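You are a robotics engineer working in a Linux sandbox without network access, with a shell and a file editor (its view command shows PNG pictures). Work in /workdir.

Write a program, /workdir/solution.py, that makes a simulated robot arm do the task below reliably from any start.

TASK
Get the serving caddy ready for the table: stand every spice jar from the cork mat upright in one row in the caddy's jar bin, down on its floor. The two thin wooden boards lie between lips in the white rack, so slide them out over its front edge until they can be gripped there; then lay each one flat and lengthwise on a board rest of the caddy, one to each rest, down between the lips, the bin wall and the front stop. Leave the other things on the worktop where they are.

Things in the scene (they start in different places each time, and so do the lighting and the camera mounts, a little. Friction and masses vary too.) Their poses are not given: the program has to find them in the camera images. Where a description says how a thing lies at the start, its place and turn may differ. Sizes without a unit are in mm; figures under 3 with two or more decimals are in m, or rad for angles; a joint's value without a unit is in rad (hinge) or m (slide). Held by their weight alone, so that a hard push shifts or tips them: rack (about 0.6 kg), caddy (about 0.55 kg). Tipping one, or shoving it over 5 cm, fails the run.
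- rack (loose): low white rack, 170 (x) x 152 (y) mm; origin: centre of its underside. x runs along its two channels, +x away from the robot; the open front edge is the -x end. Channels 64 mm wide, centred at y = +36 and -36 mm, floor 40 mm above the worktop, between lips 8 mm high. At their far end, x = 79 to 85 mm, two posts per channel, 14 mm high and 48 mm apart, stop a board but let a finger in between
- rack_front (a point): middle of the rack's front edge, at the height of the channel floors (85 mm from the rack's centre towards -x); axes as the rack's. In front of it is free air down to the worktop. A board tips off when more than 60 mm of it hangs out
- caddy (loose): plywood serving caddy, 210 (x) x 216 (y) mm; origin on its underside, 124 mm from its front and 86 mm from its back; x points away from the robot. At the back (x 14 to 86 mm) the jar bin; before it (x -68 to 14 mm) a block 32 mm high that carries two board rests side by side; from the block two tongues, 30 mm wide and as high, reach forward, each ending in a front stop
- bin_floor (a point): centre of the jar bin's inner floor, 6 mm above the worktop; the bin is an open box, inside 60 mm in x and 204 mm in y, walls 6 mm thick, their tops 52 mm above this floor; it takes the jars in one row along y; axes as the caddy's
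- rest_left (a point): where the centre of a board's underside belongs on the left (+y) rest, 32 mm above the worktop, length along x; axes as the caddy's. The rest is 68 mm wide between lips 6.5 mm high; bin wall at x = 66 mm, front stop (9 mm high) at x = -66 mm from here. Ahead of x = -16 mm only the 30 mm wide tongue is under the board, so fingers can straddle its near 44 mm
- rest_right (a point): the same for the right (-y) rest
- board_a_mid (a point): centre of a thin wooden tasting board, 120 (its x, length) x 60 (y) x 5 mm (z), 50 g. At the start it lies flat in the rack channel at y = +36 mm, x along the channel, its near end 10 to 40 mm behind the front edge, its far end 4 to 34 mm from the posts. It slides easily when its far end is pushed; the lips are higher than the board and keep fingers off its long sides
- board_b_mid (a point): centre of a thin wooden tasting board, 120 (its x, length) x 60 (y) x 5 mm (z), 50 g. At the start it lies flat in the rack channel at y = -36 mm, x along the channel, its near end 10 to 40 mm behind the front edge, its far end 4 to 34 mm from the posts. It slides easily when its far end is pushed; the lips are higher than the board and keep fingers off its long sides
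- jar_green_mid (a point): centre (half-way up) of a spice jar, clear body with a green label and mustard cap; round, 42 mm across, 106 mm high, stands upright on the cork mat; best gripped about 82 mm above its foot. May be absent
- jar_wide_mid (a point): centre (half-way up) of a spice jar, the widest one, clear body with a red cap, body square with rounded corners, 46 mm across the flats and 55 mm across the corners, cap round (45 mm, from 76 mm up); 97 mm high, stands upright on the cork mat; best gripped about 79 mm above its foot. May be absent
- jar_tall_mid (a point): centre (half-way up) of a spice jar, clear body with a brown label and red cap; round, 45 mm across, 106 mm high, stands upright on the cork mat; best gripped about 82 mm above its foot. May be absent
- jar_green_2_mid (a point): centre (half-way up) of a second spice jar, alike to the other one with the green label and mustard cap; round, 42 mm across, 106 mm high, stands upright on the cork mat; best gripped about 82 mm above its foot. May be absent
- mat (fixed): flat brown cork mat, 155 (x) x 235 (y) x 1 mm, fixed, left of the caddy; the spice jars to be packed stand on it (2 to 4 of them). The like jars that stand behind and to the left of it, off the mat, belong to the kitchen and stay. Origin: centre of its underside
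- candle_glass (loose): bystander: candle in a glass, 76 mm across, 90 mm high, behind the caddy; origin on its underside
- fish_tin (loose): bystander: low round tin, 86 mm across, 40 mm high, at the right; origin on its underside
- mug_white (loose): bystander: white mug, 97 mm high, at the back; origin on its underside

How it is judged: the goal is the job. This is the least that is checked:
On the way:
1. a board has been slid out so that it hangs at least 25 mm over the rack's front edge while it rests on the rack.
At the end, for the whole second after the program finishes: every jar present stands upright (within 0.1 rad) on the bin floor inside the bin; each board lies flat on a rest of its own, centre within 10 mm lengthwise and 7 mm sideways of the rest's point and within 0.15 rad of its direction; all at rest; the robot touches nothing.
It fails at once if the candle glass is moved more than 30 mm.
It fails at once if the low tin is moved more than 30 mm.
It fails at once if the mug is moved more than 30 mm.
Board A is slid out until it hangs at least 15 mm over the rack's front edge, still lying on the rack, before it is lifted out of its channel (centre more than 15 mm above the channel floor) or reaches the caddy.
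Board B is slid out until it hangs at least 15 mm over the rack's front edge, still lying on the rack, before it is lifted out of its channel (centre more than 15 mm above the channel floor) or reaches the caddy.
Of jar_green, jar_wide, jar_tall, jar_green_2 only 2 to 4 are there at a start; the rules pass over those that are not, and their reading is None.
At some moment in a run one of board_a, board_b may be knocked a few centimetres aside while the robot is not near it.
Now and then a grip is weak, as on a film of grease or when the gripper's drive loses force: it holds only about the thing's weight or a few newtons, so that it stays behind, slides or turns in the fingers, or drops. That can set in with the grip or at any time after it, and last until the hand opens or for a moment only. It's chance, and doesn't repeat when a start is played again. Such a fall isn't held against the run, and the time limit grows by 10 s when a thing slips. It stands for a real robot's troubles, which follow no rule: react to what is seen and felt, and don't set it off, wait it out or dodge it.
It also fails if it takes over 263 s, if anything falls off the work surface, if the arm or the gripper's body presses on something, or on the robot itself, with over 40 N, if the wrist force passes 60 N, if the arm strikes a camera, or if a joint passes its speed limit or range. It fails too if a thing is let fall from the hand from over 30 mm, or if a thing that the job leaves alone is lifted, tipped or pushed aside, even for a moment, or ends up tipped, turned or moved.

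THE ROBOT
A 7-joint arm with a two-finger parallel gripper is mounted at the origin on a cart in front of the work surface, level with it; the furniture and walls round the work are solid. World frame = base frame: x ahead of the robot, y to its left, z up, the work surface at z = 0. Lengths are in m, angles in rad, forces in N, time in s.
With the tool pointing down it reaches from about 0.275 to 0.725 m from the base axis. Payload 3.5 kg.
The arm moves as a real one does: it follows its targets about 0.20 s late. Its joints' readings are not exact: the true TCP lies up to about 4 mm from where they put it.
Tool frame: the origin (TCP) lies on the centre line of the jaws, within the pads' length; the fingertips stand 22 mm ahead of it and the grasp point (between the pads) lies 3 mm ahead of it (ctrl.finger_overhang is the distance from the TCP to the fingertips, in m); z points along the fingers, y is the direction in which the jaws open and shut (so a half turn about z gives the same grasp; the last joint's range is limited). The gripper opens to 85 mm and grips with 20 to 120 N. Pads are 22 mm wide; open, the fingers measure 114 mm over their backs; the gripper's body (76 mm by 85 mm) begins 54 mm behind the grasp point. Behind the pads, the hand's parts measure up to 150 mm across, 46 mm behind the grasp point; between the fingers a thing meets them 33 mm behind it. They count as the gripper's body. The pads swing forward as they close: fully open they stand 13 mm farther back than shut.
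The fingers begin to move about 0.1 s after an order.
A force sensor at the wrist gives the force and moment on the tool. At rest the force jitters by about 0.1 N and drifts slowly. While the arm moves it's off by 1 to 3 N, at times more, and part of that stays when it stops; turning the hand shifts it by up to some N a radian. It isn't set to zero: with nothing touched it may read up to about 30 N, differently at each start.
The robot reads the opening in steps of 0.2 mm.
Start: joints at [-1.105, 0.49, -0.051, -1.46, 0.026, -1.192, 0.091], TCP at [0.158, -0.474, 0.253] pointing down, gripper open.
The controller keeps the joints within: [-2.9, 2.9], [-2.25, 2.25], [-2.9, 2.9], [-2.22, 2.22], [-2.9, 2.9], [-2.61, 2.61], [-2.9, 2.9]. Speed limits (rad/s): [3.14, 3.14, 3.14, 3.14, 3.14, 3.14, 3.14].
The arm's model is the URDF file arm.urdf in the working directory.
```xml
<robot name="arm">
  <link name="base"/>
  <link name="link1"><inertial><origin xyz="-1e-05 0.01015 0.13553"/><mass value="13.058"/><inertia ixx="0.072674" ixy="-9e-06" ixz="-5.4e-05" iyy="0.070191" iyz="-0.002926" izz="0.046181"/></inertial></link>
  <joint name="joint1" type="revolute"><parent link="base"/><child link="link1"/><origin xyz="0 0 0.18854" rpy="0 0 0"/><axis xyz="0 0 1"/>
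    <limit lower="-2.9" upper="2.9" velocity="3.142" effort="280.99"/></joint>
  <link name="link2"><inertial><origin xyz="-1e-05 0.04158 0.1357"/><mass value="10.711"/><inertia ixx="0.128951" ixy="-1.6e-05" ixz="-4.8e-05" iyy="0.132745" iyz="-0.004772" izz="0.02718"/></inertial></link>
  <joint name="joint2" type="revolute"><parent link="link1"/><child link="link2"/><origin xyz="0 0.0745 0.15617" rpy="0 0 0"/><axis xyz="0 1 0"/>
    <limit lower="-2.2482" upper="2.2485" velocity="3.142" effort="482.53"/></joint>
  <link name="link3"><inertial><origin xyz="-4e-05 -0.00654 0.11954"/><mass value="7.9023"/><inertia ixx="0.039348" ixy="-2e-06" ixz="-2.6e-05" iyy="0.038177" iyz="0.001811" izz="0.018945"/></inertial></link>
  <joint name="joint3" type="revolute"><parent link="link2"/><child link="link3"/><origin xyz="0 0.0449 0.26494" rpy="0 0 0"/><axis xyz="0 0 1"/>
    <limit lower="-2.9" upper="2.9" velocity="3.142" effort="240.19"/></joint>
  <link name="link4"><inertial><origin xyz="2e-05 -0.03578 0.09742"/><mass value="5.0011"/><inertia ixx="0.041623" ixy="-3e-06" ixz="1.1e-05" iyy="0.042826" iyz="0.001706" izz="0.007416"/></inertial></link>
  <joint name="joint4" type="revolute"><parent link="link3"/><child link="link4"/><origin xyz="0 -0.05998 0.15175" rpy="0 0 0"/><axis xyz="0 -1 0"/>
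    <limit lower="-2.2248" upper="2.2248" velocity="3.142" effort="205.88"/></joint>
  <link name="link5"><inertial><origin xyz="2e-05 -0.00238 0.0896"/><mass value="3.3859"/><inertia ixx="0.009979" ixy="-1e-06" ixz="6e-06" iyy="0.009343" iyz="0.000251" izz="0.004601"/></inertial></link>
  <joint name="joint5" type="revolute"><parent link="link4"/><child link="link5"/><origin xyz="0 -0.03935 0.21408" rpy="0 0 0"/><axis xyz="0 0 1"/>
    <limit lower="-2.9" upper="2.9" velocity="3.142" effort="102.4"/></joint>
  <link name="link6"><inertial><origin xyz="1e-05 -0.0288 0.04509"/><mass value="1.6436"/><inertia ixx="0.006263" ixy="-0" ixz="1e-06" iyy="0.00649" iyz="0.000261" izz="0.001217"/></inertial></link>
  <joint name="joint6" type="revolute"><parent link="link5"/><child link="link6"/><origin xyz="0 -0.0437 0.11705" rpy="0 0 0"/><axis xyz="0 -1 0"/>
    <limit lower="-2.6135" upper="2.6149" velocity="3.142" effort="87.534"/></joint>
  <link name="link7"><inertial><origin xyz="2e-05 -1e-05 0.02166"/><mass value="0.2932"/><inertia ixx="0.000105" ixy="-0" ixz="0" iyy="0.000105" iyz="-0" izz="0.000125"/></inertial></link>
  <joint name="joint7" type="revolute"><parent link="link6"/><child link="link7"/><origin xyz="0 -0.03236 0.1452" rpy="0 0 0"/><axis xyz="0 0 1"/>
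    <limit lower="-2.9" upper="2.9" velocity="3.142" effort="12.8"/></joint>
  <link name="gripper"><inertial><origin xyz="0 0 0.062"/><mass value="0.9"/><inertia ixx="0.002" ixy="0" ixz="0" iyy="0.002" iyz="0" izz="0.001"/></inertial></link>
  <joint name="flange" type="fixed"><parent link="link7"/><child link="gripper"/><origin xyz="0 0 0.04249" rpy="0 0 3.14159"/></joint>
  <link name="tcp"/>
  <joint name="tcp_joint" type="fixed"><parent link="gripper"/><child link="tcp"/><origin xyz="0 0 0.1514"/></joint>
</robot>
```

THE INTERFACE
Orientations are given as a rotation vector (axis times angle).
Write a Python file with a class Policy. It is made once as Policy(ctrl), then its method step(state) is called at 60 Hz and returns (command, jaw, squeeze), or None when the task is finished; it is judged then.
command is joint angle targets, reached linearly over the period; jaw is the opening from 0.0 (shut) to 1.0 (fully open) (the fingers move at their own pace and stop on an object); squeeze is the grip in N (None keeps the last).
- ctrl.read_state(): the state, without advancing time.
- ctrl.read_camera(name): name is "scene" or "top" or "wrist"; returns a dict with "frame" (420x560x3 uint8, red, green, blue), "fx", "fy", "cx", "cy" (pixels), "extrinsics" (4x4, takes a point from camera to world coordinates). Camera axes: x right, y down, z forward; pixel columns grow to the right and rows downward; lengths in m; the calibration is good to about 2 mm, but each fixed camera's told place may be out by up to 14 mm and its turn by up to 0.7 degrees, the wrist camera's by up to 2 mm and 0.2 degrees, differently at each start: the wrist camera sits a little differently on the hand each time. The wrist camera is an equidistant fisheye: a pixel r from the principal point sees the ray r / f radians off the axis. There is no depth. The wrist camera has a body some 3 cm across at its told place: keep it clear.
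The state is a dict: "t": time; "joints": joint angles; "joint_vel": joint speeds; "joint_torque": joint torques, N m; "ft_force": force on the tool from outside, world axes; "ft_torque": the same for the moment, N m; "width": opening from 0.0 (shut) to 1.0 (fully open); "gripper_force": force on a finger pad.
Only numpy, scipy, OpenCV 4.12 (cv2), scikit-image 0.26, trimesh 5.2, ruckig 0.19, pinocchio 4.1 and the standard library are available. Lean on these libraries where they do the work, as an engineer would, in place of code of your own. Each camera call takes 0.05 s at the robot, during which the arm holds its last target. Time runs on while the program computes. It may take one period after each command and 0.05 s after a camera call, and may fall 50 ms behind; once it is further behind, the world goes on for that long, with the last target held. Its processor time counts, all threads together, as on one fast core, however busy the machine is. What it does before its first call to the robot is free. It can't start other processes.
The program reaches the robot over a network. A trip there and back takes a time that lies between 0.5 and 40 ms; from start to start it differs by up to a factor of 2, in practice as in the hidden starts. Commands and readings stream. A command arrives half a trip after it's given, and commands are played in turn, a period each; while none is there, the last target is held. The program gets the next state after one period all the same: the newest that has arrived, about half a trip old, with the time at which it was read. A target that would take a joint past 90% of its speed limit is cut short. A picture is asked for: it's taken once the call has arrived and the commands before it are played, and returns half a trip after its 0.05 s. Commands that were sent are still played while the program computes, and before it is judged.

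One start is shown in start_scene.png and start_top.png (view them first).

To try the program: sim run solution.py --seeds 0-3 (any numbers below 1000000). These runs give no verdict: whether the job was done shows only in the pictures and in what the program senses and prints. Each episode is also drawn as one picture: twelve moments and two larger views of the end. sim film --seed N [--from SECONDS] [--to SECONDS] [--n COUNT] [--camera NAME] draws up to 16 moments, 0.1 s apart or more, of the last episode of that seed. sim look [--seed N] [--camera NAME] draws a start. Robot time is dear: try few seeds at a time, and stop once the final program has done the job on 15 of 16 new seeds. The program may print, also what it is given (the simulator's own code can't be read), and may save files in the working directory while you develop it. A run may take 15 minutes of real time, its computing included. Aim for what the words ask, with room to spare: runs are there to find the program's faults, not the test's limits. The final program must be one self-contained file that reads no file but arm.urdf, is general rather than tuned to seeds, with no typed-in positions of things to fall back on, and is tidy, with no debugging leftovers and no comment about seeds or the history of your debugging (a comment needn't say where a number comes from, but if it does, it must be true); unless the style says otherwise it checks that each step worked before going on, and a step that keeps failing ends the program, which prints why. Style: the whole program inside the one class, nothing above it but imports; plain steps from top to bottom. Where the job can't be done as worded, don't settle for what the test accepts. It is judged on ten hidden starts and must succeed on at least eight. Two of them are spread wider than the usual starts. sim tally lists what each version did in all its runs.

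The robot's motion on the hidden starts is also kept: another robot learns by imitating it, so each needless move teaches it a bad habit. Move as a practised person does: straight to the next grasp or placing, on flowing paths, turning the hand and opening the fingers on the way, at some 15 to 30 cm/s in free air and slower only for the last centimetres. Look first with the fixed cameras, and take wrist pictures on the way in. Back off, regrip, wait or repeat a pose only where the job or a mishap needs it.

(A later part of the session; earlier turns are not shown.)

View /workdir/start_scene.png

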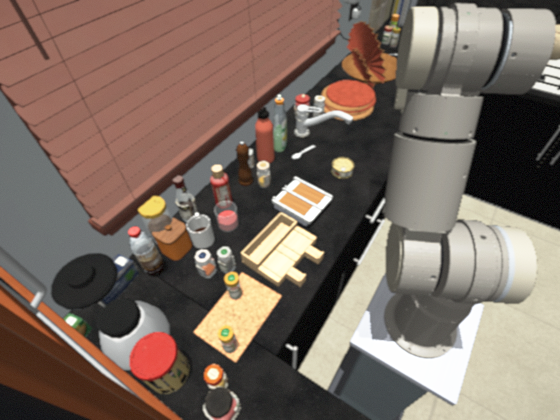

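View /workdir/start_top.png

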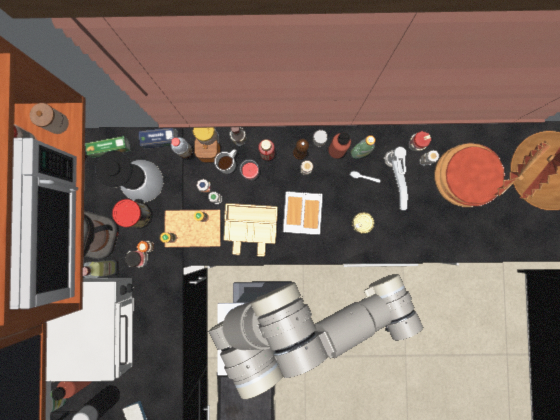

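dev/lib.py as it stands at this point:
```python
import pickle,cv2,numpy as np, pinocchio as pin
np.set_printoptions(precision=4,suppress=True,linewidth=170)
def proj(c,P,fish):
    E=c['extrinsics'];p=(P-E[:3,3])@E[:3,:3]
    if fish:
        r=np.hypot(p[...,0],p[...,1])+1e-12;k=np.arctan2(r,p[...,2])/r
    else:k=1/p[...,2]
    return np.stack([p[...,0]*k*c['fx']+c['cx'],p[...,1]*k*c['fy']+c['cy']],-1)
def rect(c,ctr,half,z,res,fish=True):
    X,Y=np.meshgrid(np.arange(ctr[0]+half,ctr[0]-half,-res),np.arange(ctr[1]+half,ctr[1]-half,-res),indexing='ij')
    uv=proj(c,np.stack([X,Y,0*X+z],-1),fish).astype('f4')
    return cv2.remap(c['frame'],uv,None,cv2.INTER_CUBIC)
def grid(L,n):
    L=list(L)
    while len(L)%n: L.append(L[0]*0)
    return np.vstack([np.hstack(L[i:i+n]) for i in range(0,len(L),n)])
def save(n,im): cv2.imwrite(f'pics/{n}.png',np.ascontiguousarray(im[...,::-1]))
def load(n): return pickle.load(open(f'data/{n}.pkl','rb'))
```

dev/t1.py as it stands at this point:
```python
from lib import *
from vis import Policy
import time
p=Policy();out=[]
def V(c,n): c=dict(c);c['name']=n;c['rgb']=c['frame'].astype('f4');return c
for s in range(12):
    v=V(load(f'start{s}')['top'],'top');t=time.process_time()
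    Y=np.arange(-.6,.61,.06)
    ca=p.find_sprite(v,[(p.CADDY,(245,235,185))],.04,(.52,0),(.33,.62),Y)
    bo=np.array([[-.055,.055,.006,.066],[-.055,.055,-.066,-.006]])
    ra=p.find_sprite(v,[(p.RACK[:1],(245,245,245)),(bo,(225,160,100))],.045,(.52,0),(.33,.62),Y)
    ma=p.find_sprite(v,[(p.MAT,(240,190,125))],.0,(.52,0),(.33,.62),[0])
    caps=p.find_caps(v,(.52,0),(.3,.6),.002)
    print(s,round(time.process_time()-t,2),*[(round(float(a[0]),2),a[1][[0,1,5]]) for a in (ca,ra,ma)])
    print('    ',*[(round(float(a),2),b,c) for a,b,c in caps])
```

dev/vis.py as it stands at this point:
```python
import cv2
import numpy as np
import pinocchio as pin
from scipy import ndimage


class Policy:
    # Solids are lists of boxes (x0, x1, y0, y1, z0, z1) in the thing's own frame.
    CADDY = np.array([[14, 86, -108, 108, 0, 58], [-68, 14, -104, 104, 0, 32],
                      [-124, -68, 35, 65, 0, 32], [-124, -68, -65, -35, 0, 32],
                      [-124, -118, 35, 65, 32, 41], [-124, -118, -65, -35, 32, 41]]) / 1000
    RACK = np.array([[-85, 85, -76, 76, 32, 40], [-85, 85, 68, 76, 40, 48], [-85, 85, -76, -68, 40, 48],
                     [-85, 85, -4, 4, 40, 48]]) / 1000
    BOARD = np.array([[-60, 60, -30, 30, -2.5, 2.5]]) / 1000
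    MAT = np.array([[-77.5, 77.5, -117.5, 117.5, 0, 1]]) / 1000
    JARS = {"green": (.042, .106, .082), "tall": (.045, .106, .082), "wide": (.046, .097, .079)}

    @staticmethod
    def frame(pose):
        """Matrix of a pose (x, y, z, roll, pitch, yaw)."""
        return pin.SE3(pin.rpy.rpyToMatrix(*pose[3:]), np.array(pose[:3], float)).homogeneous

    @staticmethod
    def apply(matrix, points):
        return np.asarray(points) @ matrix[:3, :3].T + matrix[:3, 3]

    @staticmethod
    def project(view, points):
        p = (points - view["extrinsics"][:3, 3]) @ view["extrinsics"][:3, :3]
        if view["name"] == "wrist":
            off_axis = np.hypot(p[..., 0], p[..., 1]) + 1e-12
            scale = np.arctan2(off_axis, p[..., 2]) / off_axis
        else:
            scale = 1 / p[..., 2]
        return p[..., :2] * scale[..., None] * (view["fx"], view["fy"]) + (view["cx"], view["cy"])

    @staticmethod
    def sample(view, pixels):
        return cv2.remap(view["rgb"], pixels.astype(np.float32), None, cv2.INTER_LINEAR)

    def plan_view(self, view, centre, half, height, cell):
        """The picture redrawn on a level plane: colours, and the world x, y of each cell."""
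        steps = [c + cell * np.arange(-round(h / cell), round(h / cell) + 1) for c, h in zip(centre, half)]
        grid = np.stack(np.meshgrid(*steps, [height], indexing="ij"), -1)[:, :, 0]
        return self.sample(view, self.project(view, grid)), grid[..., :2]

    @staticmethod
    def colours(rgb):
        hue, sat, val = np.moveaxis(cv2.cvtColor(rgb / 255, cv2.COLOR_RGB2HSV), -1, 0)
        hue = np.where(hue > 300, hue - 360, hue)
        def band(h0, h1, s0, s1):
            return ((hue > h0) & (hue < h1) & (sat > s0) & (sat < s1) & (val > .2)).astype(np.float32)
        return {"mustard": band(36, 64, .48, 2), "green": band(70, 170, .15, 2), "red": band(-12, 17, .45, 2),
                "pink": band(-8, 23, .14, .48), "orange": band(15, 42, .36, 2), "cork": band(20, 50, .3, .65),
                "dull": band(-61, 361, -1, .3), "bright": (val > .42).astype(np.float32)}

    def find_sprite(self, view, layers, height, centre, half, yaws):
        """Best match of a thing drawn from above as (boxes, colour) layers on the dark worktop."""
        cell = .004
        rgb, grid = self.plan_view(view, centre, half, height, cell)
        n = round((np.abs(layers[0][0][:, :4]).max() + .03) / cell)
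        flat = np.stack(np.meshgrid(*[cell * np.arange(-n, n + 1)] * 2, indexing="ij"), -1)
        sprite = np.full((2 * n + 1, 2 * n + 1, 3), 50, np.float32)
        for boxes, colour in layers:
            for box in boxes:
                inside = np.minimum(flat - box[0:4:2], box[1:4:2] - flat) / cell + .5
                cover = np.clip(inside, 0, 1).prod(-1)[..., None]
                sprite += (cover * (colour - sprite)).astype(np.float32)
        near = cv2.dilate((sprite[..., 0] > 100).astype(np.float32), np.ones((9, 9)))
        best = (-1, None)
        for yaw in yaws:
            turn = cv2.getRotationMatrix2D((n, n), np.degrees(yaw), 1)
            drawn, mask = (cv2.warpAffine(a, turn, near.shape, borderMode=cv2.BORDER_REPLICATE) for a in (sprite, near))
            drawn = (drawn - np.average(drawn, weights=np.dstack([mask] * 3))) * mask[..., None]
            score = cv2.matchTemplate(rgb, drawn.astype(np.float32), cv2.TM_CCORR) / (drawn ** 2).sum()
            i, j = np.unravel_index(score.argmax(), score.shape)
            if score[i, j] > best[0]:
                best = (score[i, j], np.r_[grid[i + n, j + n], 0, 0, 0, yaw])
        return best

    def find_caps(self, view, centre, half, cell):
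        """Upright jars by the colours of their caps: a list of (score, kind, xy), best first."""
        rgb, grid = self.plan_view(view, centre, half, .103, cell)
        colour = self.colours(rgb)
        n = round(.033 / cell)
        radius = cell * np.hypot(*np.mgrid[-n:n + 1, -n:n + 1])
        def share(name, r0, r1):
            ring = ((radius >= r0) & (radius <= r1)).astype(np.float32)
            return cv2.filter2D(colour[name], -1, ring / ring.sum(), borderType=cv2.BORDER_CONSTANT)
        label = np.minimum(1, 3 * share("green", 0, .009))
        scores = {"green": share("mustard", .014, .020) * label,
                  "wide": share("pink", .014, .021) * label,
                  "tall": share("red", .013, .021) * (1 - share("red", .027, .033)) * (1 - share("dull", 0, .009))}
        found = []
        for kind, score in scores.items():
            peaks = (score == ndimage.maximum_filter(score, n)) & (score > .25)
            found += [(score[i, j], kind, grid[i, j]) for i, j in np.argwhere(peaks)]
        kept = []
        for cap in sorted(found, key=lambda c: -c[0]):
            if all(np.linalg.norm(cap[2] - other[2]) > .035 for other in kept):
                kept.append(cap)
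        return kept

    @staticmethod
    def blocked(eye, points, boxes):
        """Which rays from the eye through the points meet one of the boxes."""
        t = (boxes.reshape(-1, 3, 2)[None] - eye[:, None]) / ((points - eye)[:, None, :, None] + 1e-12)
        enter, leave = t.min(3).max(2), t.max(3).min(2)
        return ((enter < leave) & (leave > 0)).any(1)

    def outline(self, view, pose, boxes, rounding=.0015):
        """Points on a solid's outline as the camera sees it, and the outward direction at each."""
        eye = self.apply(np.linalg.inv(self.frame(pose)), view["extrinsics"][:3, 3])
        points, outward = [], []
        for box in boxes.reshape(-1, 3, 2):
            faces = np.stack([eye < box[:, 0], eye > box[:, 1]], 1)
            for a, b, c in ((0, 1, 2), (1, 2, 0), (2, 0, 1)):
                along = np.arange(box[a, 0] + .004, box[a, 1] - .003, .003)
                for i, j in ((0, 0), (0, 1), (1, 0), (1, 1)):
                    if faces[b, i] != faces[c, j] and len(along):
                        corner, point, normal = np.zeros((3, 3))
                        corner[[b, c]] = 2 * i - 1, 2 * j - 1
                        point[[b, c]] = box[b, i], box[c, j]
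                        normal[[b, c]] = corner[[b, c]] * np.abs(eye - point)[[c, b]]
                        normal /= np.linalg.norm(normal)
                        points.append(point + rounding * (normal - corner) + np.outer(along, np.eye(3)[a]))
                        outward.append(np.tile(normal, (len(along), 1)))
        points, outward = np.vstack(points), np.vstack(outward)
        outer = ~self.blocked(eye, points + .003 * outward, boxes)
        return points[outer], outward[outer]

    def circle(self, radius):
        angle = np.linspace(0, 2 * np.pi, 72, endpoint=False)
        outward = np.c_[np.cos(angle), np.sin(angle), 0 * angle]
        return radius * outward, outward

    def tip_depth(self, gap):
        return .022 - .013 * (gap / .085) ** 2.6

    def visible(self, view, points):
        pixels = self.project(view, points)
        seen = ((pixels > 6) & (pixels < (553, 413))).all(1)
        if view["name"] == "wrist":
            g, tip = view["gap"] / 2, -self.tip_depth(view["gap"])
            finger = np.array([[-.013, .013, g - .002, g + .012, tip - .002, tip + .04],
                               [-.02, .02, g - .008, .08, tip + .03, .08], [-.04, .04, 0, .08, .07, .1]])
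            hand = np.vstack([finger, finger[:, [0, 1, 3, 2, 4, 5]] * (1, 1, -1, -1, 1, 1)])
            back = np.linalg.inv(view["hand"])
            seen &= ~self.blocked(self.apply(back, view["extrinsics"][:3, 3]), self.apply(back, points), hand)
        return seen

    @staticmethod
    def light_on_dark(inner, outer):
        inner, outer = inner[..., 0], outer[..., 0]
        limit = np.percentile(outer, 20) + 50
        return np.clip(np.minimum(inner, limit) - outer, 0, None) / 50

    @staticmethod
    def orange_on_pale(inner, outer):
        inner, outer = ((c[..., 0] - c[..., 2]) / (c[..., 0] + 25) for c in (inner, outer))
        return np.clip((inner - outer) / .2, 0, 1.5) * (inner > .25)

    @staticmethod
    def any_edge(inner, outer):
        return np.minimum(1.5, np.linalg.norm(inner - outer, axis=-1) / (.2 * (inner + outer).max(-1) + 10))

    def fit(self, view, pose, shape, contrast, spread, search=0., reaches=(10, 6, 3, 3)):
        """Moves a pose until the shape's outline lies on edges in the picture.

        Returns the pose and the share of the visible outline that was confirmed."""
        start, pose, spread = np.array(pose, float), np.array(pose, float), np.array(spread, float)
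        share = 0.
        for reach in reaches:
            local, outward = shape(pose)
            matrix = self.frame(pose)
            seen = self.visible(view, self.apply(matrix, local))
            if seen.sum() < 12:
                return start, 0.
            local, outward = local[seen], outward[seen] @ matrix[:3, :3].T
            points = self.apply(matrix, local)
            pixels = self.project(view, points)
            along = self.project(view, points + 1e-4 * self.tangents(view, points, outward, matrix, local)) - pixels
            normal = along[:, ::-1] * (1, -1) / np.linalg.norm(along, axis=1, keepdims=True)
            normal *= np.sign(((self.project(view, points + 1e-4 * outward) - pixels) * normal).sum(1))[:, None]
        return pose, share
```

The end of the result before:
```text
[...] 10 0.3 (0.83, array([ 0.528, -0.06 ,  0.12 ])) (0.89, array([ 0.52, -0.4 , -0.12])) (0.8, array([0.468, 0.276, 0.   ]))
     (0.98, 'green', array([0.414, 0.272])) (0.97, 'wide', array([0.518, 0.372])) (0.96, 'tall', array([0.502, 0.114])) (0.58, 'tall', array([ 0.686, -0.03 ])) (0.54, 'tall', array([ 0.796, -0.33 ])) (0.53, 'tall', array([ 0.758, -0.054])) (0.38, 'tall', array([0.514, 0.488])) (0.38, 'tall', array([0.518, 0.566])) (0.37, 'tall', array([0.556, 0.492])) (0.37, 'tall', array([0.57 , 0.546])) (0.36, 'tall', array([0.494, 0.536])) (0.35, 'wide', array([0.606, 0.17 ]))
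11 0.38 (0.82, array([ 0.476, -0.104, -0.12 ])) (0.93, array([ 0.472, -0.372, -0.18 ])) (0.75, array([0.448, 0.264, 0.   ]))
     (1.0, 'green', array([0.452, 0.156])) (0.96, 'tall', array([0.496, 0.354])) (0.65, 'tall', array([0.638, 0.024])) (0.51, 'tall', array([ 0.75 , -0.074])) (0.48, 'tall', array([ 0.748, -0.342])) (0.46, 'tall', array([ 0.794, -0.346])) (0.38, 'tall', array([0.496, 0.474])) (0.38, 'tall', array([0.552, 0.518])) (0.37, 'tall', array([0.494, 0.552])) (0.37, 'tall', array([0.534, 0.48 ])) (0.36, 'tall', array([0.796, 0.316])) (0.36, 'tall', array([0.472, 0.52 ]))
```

```bash
cd /workdir; python - <<'E'
s=open('dev/vis.py').read()
a=s.index('    def find_sprite');b=s.index('    def find_caps')
s=s[:a]+'''    def find_sprite(self, view, pale, warm, height, centre, half, yaws):
        """Best match, seen from above, of a thing made of pale and warm-coloured boxes: (score, pose)."""
        cell = .004
        rgb, grid = self.plan_view(view, centre, half, height, cell)
        colour = self.colours(rgb)
        seen = np.dstack([colour["bright"], colour["orange"]])
        n = round((np.abs(np.vstack([*pale, *warm])[:, :4]).max() + .03) / cell)
        flat = np.stack(np.meshgrid(*[cell * np.arange(-n, n + 1)] * 2, indexing="ij"), -1)
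        sprite = np.zeros((2 * n + 1, 2 * n + 1, 3), np.float32)
        for layer, boxes in enumerate(([*pale, *warm], warm)):
            for box in boxes:
                inside = np.minimum(flat - box[0:4:2], box[1:4:2] - flat) / cell + .5
                sprite[..., layer] = np.maximum(sprite[..., layer], np.clip(inside, 0, 1).prod(-1))
        sprite[..., 2] = cv2.dilate(sprite[..., 0], np.ones((7, 7)))
        best = (-1, None)
        for yaw in yaws:
            drawn = cv2.warpAffine(sprite, cv2.getRotationMatrix2D((n, n), np.degrees(yaw), 1), sprite.shape[:2])
            agree = cv2.matchTemplate(2 * seen - 1, 2 * drawn[..., :2] - drawn[..., 2:], cv2.TM_CCORR)
            score = agree / (2 * drawn[..., 2].sum())
            i, j = np.unravel_index(score.argmax(), score.shape)
            if score[i, j] > best[0]:
                best = (score[i, j], np.r_[grid[i + n, j + n], 0, 0, 0, yaw])
        return best

'''+s[b:]
s=s.replace('''share("red", .013, .021) * (1 - share("red", .027, .033)) * (1 - share("dull", 0, .009))}''','''share("red", .014, .021) * (1 - share("red", .026, .030)) * (1 - share("dull", 0, .009))
                  * np.minimum(1, 10 * share("cork", 0, .012))}''')
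s=s.replace("points, outward = [], []","edges = []")
a=s.index("                        points.append(point + r");b=s.index('    def tip_depth')
s=s[:a]+'''                        line = point + rounding * (normal - corner) + np.outer(along, np.eye(3)[a])
                        edges.append(np.stack(np.broadcast_arrays(line, np.eye(3)[a], normal), 1))
        edges = np.vstack(edges)
        return edges[~self.blocked(eye, edges[:, 0] + .003 * edges[:, 2], boxes)]

    @staticmethod
    def circle(radius):
        angle = np.linspace(0, 2 * np.pi, 72, endpoint=False)
        outward = np.c_[np.cos(angle), np.sin(angle), 0 * angle]
        return np.stack([radius * outward, np.cross((0, 0, 1), outward), outward], 1)

'''+s[b:]
a=s.index('        inner, outer = inner[..., 0], outer[..., 0]');b=s.index('    @staticmethod\n    def orange_on')
s=s[:a]+'''        inner, outer = inner[..., 0], outer[..., 0]
        return np.clip((inner - outer) / (.35 * (inner + outer + 10)), 0, 1) * 90 / (50 + outer)

'''+s[b:]
a=s.index('    def fit(')
s=s[:a]+'''    def fit(self, view, pose, shape, contrast, spread, search=0., reaches=(10, 6, 3, 3)):
        """Moves a pose until the shape's outline lies on edges in the picture.

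        Returns the pose and the share of the visible outline that was confirmed."""
        start, pose = np.array(pose, float), np.array(pose, float)
        stiffness = np.diag(1 / (np.array(spread) + 1e-7) ** 2)
        for reach in ((0,) if search else ()) + reaches:
            edges = shape(pose) @ self.frame(pose)[:3, :3].T
            lever, tangent, outward = edges[self.visible(view, edges[:, 0] + pose[:3])].transpose(1, 0, 2)
            if len(lever) < 12:
                return start, 0.
            points = lever + pose[:3]
            ray = points - view["extrinsics"][:3, 3]
            normal = np.cross(tangent, ray)
            normal *= (np.sign((normal * outward).sum(1)) / np.linalg.norm(normal, axis=1))[:, None]
            pixel = np.linalg.norm(ray, axis=1, keepdims=True) / view["fx"]
            if reach == 0:
                shifts = np.mgrid[-search:search:.003, -search:search:.003, 0:1].reshape(3, -1, 1).transpose(1, 2, 0)
                some = slice(None, None, len(points) // 80 + 1)
                inner, outer = (self.sample(view, self.project(view, (points + side * pixel * normal)[some] + shifts))
                                for side in (-4, 4))
                pose[:3] += shifts[contrast(inner, outer).mean(1).argmax(), 0]
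                start = pose.copy()
                continue
            steps = np.arange(-reach - 2.5, reach + 3, .5)
            strip = self.sample(view, self.project(view, points[:, None] + steps[:, None] * (pixel * normal)[:, None]))
            strength = contrast(strip[:, :-10], strip[:, 10:])
            peak = (strength * np.exp(-.3 * (steps[5:-5] / reach) ** 2)).argmax(1)
            rows, window = np.arange(len(peak))[:, None], peak[:, None] + np.arange(10)
            slope = (np.diff(strip, axis=1) ** 2).sum(2)[rows, window] ** 2 + 1e-9
            miss = ((steps[window] + .25) * slope).sum(1) / slope.sum(1)
            found = strength.max(1) > .45
            axes = pin.rpy.computeRpyJacobian(pose[3:], pin.WORLD)
            jacobian = np.c_[normal, np.cross(lever, normal) @ axes] / pixel
            change = np.zeros(6)
            for tolerance in (reach, reach / 2, reach / 3, reach / 4):
                weight = found / (1 + ((miss - jacobian @ change) / tolerance) ** 2) ** 2 / 4
                change = np.linalg.solve(jacobian.T * weight @ jacobian + stiffness,
                                         jacobian.T @ (weight * miss) + stiffness @ (start - pose))
            pose += change
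            left = miss - jacobian @ change
            self.dbg = (points + (miss[:, None] * pixel * normal), found, left, lever, normal, pixel)
        return pose, np.mean(found & (np.abs(left) < 1.5))
'''
open('dev/vis.py','w').write(s)
E
cat >> dev/lib.py <<'E'
def V(c,n=None):
    c=dict(c);c['name']=n or c['name'];c['rgb']=c['frame'].astype('f4')
    if c['name']=='wrist' and 'hand' not in c:
        M=np.array([[-0.0001,-0.9606,-0.2779,0.0718],[1,0,-0.0004,-0.0111],[0.0003,-0.2779,0.9606,-0.1202],[0,0,0,1]])
        c['hand']=c['extrinsics']@np.linalg.inv(M)@np.diag([1,-1,-1,1.]);c['gap']=c['st']['width']*.085 if 'st' in c else .085
    return c
def draw(v,dbg,im=None,k=2):
    if im is None: im=cv2.resize(v['frame'],None,fx=k,fy=k,interpolation=cv2.INTER_CUBIC)
    uv=(proj(v,dbg[0],v['name']=='wrist')+.5)*k
    for p,f,l in zip(uv,dbg[1],dbg[2]):
        cv2.circle(im,(int(p[0]),int(p[1])),1,(120,120,255) if not f else (0,255,0) if abs(l)<.6 else (255,0,255) if l>0 else (255,0,0),-1)
    return im
E
cat > dev/t1.py <<'E'
from lib import *
from vis import Policy
import time
p=Policy();out=[];est={}
for s in range(12):
    v=V(load(f'start{s}')['top'],'top');t=time.process_time()
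    Y=np.arange(-.6,.61,.06)
    ca=p.find_sprite(v,p.CADDY,[],.04,(.52,0),(.33,.62),Y)
    bo=np.array([[-.055,.055,.006,.066,0,0],[-.055,.055,-.066,-.006,0,0]])
    ra=p.find_sprite(v,p.RACK[:1],bo,.045,(.52,0),(.33,.62),Y)
    ma=p.find_sprite(v,[],p.MAT,.0,(.52,0),(.33,.62),[0])
    caps=p.find_caps(v,(.52,0),(.3,.6),.002)
    print(s,round(time.process_time()-t,2),*[(round(float(a[0]),2),a[1][[0,1,5]]) for a in (ca,ra,ma)],*[(round(float(a),2),b) for a,b,c in caps])
    est[s]=[p.fit(v,a[1],lambda q:p.outline(v,q,B),p.light_on_dark,[.02,.02,0,0,0,.1],reaches=(3,2,2))[0] for a,B in ((ca,p.CADDY),(ra,p.RACK))]
for s in (2,6,9):
    P=load(f'sv{s}')[0];print(est[s])
    for i,k in ((6,0),(7,0),(8,0),(11,0),(3,1),(4,1),(5,1)):
        v=V(P[i]);B=(p.CADDY,p.RACK)[k];t=time.process_time()
        q,sh=p.fit(v,est[s][k],lambda q:p.outline(v,q,B),p.light_on_dark,[.02,.02,.005,.003,.003,.05],search=.036)
        print(s,i,q,round(sh,2),round(time.process_time()-t,3))
        if (s,i) in ((2,6),(6,8),(9,7),(2,4),(6,3),(9,5)): out.append(draw(v,p.dbg))
save('a',grid(out,2))
E
python dev/t1.py
```

View /workdir/pics/a.png

```text
0 0.29 (0.91, array([ 0.556, -0.052,  0.06 ])) (0.85, array([ 0.5  , -0.388, -0.24 ])) (0.83, array([0.48 , 0.268, 0.   ])) (0.99, 'green') (0.91, 'tall') (0.82, 'wide') (0.46, 'tall') (0.3, 'tall') (0.27, 'tall')
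1 0.23 (0.85, array([ 0.52 , -0.008,  0.18 ])) (0.83, array([ 0.508, -0.268,  0.12 ])) (0.8, array([0.456, 0.284, 0.   ])) (1.0, 'green') (1.0, 'green') (0.87, 'tall') (0.82, 'wide') (0.48, 'tall') (0.3, 'tall') (0.3, 'tall')
2 0.26 (0.88, array([ 0.532, -0.004, -0.18 ])) (0.86, array([ 0.516, -0.372, -0.18 ])) (0.75, array([0.484, 0.272, 0.   ])) (1.0, 'green') (0.99, 'green') (0.93, 'tall') (0.72, 'wide') (0.47, 'tall') (0.3, 'tall') (0.29, 'tall')
3 0.24 (0.91, array([ 0.48 , -0.076, -0.12 ])) (0.88, array([ 0.552, -0.4  , -0.   ])) (0.82, array([0.468, 0.248, 0.   ])) (1.0, 'green') (0.99, 'green') (0.95, 'wide') (0.91, 'tall') (0.46, 'tall') (0.3, 'tall') (0.27, 'tall')
4 0.23 (0.92, array([ 0.536,  0.008, -0.12 ])) (0.87, array([ 0.544, -0.212, -0.18 ])) (0.79, array([0.46 , 0.268, 0.   ])) (1.0, 'green') (1.0, 'green') (0.73, 'tall') (0.42, 'tall') (0.3, 'tall')
5 0.23 (0.91, array([ 0.556, -0.024, -0.18 ])) (0.85, array([ 0.472, -0.296, -0.12 ])) (0.21, array([0.472, 0.264, 0.   ])) (1.0, 'green') (1.0, 'green') (0.78, 'tall') (0.42, 'tall') (0.3, 'tall') (0.28, 'tall')
6 0.24 (0.9, array([ 0.492, -0.06 , -0.06 ])) (0.86, array([ 0.444, -0.316, -0.   ])) (0.75, array([0.472, 0.256, 0.   ])) (1.0, 'green') (0.99, 'green') (0.93, 'tall') (0.82, 'wide') (0.44, 'tall') (0.34, 'wide') (0.31, 'tall') (0.28, 'tall')
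7 0.24 (0.91, array([ 0.508, -0.096,  0.12 ])) (0.87, array([ 0.508, -0.36 , -0.12 ])) (0.89, array([0.476, 0.264, 0.   ])) (1.0, 'green') (0.94, 'tall') (0.43, 'tall') (0.31, 'tall') (0.27, 'tall')
8 0.24 (0.9, array([ 0.508, -0.056, -0.06 ])) (0.86, array([ 0.572, -0.34 ,  0.12 ])) (0.33, array([0.468, 0.256, 0.   ])) (1.0, 'green') (1.0, 'green') (0.5, 'tall') (0.3, 'tall') (0.29, 'tall')
9 0.24 (0.86, array([0.508, 0.06 , 0.12 ])) (0.83, array([ 0.48 , -0.232,  0.12 ])) (0.39, array([0.484, 0.272, 0.   ])) (0.98, 'green') (0.9, 'tall') (0.53, 'tall') (0.3, 'tall') (0.28, 'tall')
10 0.23 (0.89, array([ 0.528, -0.06 ,  0.12 ])) (0.88, array([ 0.52, -0.4 , -0.12])) (0.83, array([0.468, 0.276, 0.   ])) (0.98, 'green') (0.97, 'wide') (0.96, 'tall') (0.45, 'tall') (0.35, 'wide') (0.3, 'tall') (0.26, 'tall')
11 0.23 (0.9, array([ 0.476, -0.104, -0.12 ])) (0.86, array([ 0.476, -0.372, -0.18 ])) (0.88, array([0.448, 0.264, 0.   ])) (1.0, 'green') (0.96, 'tall') (0.42, 'tall') (0.3, 'tall') (0.28, 'tall')
[array([ 0.5309, -0.0027,  0.    , -0.    ,  0.    , -0.1789]), array([ 0.5181, -0.3733,  0.    , -0.    , -0.    , -0.1634])]
2 6 [ 0.5151 -0.0058 -0.0006  0.0003  0.0003 -0.1784] 0.64 0.036
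2 7 [ 0.5174 -0.0067  0.0071  0.     -0.0001 -0.1719] 0.7 0.023
2 8 [ 0.5149 -0.0075 -0.0009  0.0001  0.0001 -0.1768] 0.7 0.023
2 11 [ 0.5146 -0.0074 -0.0007  0.     -0.     -0.1726] 0.68 0.023
2 3 [ 0.5046 -0.3741 -0.0008 -0.0004  0.0004 -0.1558] 0.93 0.02
2 4 [ 0.5045 -0.374  -0.0002 -0.0014  0.0001 -0.1562] 0.9 0.02
2 5 [ 0.5048 -0.3742  0.0006 -0.0001 -0.     -0.155 ] 0.77 0.019
[array([ 0.4917, -0.0584, -0.    , -0.    , -0.    , -0.063 ]), array([ 0.4394, -0.3157,  0.    , -0.    , -0.    , -0.0441])]
6 6 [ 0.4897 -0.0471  0.0004  0.0001  0.0006 -0.0598] 0.59 0.025
6 7 [ 0.49   -0.0458  0.0015 -0.0004 -0.0004 -0.0654] 0.65 0.025
6 8 [ 0.488  -0.0465  0.001  -0.0001 -0.     -0.0673] 0.78 0.025
6 11 [ 0.4897 -0.0431  0.0008  0.0001 -0.0001 -0.0595] 0.65 0.023
6 3 [ 0.4375 -0.3017  0.0014  0.      0.0006 -0.0415] 0.82 0.02
6 4 [ 0.4376 -0.3021  0.0012 -0.      0.0001 -0.0411] 0.8 0.019
6 5 [ 0.4382 -0.3027  0.0013  0.     -0.     -0.0405] 0.77 0.018
[array([ 0.5064,  0.0628, -0.    ,  0.    , -0.    ,  0.165 ]), array([ 0.4841, -0.2327,  0.    , -0.    , -0.    ,  0.1074])]
9 6 [ 0.4886  0.0582 -0.0005 -0.      0.      0.1766] 0.57 0.025
9 7 [ 0.4887  0.0582  0.0001  0.0003 -0.0004  0.1794] 0.57 0.026
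9 8 [ 0.4873  0.0585 -0.     -0.0001  0.0003  0.1759] 0.59 0.025
9 11 [ 0.4882  0.0596  0.0001  0.0001 -0.0003  0.1769] 0.74 0.024
9 3 [ 0.4689 -0.2348 -0.0001 -0.0001  0.      0.1194] 0.93 0.021
9 4 [ 0.4687 -0.2353  0.0007 -0.0002  0.      0.1185] 0.9 0.021
9 5 [ 0.4681 -0.2354  0.0004 -0.0001 -0.      0.1173] 0.92 0.019
```

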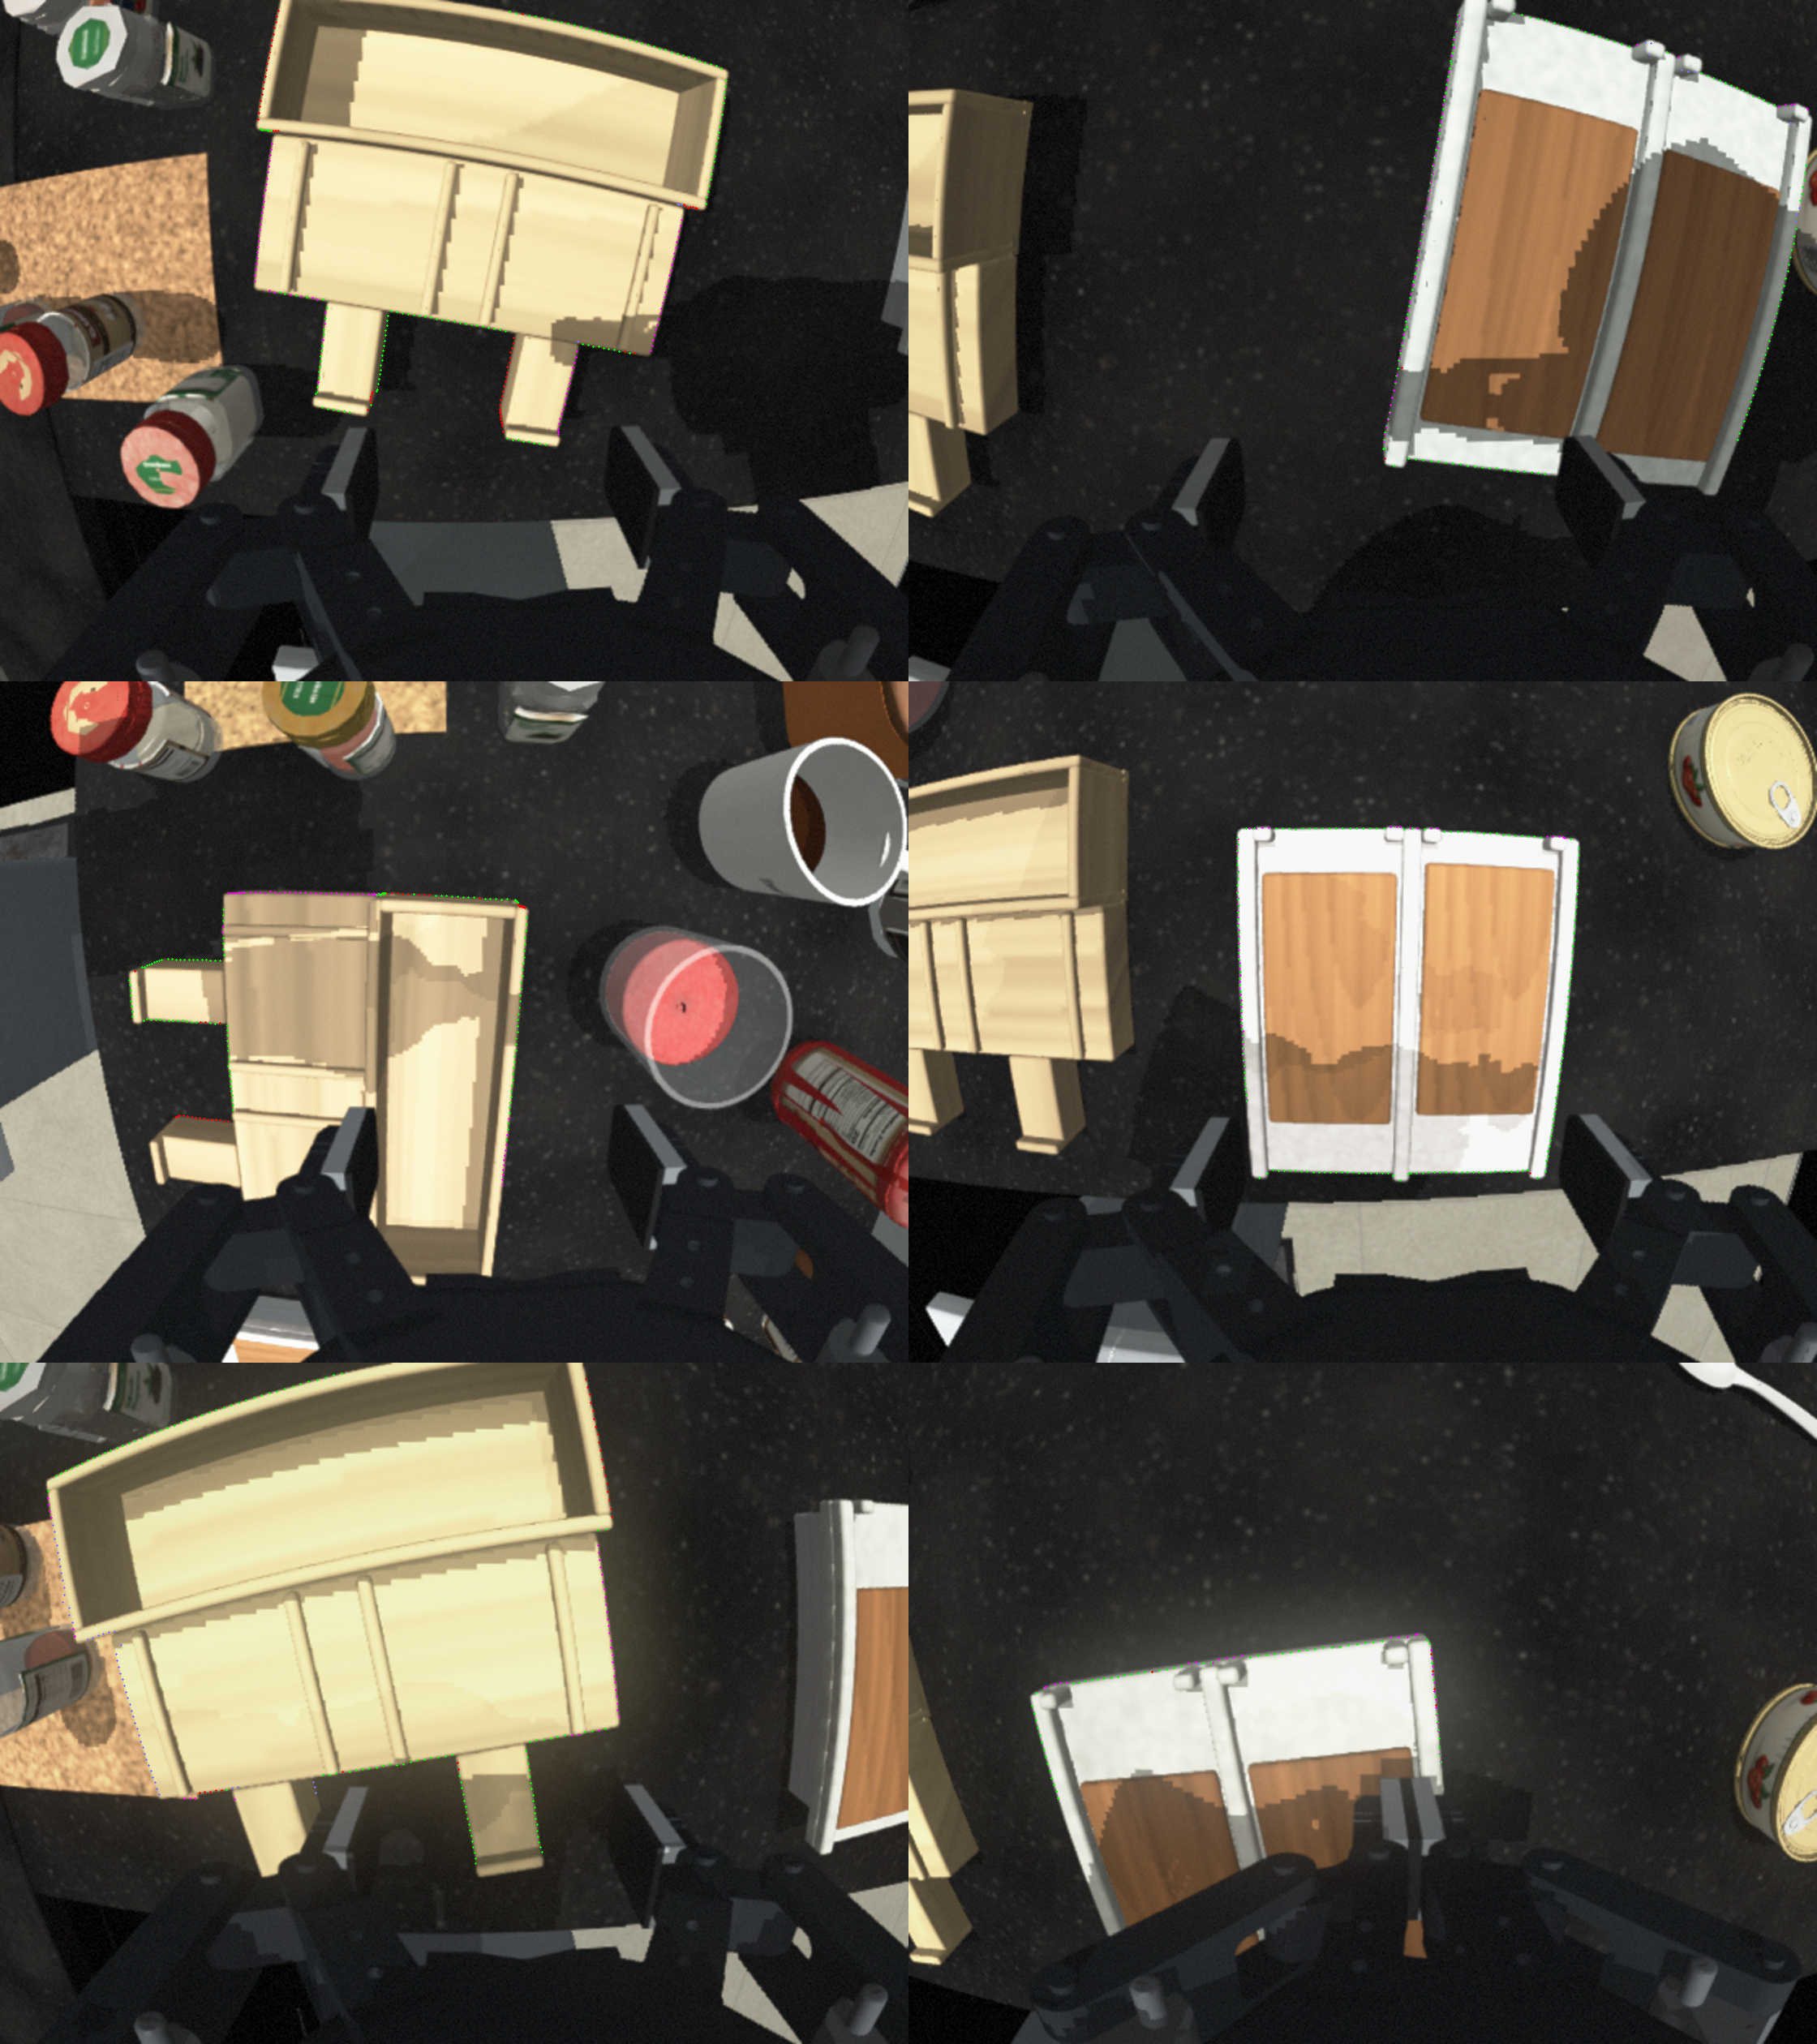

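```bash
cd /workdir; cat > dev/t2.py <<'E'
from lib import *
from vis import Policy
p=Policy()
est={2:[.515,-.007,0,0,0,-.177],6:[.489,-.046,0,0,0,-.063],9:[.4885,.058,0,0,0,.177]}
VS=[(s,i,V(load(f'sv{s}')[0][i])) for s in est for i in (6,7,8,11)]
def mk(w,c,wb=108): return np.array([[14, 86, -wb, wb, 0, 58], [-68, 14, -w, w, 0, 32],[-124, -68, c-15, c+15, 0, 32], [-124, -68, -c-15, -c+15, 0, 32],[-124, -118, c-15, c+15, 32, 41], [-124, -118, -c-15, -c+15, 32, 41]]) / 1000
def ev(B,r,pr=False):
    o=[]
    for s,i,v in VS:
        q,sh=p.fit(v,est[s],lambda q:p.outline(v,q,B,r),p.light_on_dark,[.02,.02,.005,.003,.003,.05])
        o.append(np.minimum(np.abs(p.dbg[2][p.dbg[1]]),1.5).mean())
        if pr: print(s,i,q,round(sh,2))
    return round(np.mean(o),3)
for w in (106,107,108,109):
    print(w,[ev(mk(w,c),.0015) for c in (50,51,52,53,54)])
print([ev(mk(108,52),r) for r in (0,.001,.0015,.002,.003)])
ev(mk(108,52),.0015,True)
# pads
def pads(y0,y1,z0,z1,x=.011):
    e=[]
    for s in (-1,1):
        for z in np.arange(z0+.002,z1-.002,.001): e.append([[x,s*y0,z],[0,0,1],[0,-s,0]])
        for y in np.linspace(y0+.0005,y1-.001,8): e.append([[x,s*y,z0],[0,1,0],[0,0,-1]])
    return np.array(e)
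def con(i,o):
    return p.any_edge(i,o)*np.where(SG[:,None]>0,i.sum(-1)>o.sum(-1),1)
out=[];R=[]
for s in range(12):
    v=V(load(f'start{s}')['wrist'],'wrist');H=v['hand'];v['extrinsics']=np.linalg.inv(H)@v['extrinsics']
    p.visible=lambda v,P:np.ones(len(P),bool)
    E=pads(.0448,.0495,-.0085,.028);SG=E[:,1,2]
    q,sh=p.fit(v,np.zeros(6),lambda q:E,con,[.003]*3+[0]*3,reaches=(8,4,2))
    print(s,q[:3]*1000,sh,np.abs(p.dbg[2]).mean());R.append(q[:3]*1000)
    im=draw(v,p.dbg,k=4);out+=[im[255*4:340*4,150*4:225*4],im[255*4:340*4,385*4:460*4]]
print(np.mean(R,0),np.std(R,0))
save('a',grid(out,6))
E
python dev/t2.py
```

View /workdir/pics/a.png

```text
106 [np.float64(0.57), np.float64(0.579), np.float64(0.41), np.float64(0.515), np.float64(0.632)]
107 [np.float64(0.62), np.float64(0.496), np.float64(0.373), np.float64(0.476), np.float64(0.581)]
108 [np.float64(0.573), np.float64(0.474), np.float64(0.236), np.float64(0.408), np.float64(0.505)]
109 [np.float64(0.633), np.float64(0.563), np.float64(0.366), np.float64(0.428), np.float64(0.584)]
[np.float64(0.339), np.float64(0.277), np.float64(0.236), np.float64(0.213), np.float64(0.262)]
2 6 [ 0.5148 -0.0066 -0.0012 -0.0003  0.0006 -0.1716] 0.99
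2 7 [ 0.5151 -0.0068 -0.0009 -0.0005  0.0008 -0.1714] 0.97
2 8 [ 0.5149 -0.0082 -0.0008 -0.0007  0.0001 -0.1712] 1.0
2 11 [ 0.5148 -0.0052 -0.0005  0.0009  0.0002 -0.1705] 1.0
6 6 [ 0.4897 -0.0472  0.0004 -0.0001  0.0007 -0.0595] 1.0
6 7 [ 0.4899 -0.0472  0.0007 -0.0003  0.0006 -0.0595] 1.0
6 8 [ 0.4884 -0.0475  0.0011 -0.0002  0.     -0.058 ] 0.97
6 11 [ 0.4896 -0.0457  0.0012  0.0012  0.0006 -0.0598] 0.97
9 6 [ 0.4883  0.0599 -0.0006 -0.0001  0.      0.1753] 0.78
9 7 [ 0.4885  0.0596 -0.0003 -0.0002  0.      0.1755] 0.77
9 8 [ 0.487   0.0602  0.     -0.0001  0.0002  0.1748] 0.89
9 11 [ 0.488   0.0613  0.0003  0.0001 -0.0002  0.1753] 0.84
0 [-0.4496  0.2801  2.1436] 1.0 0.12788655405683624
1 [-0.1308  2.2991  2.1472] 1.0 0.11310717820626827
2 [-0.9398  0.7905  1.2036] 0.9878048780487805 0.137140983815704
3 [0.7519 0.8936 2.2661] 0.9878048780487805 0.15421639634453255
4 [1.0816 0.9237 0.2026] 0.9878048780487805 0.17408455336492995
5 [1.961  0.5364 0.7455] 1.0 0.14510098915876604
6 [0.569  0.3429 2.5064] 1.0 0.1894423323222749
7 [0.6187 1.5527 2.0761] 1.0 0.13936316645504165
8 [0.0815 1.7777 1.7822] 1.0 0.17828532011859172
9 [0.6251 0.1968 2.5792] 0.9878048780487805 0.16842564501002313
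10 [-0.5759  2.2265  0.4751] 1.0 0.1364939064577252
11 [-0.9934  0.5112  1.0628] 0.9878048780487805 0.15177625389370863
[0.2166 1.0276 1.5992] [0.8437 0.719  0.7891]
```

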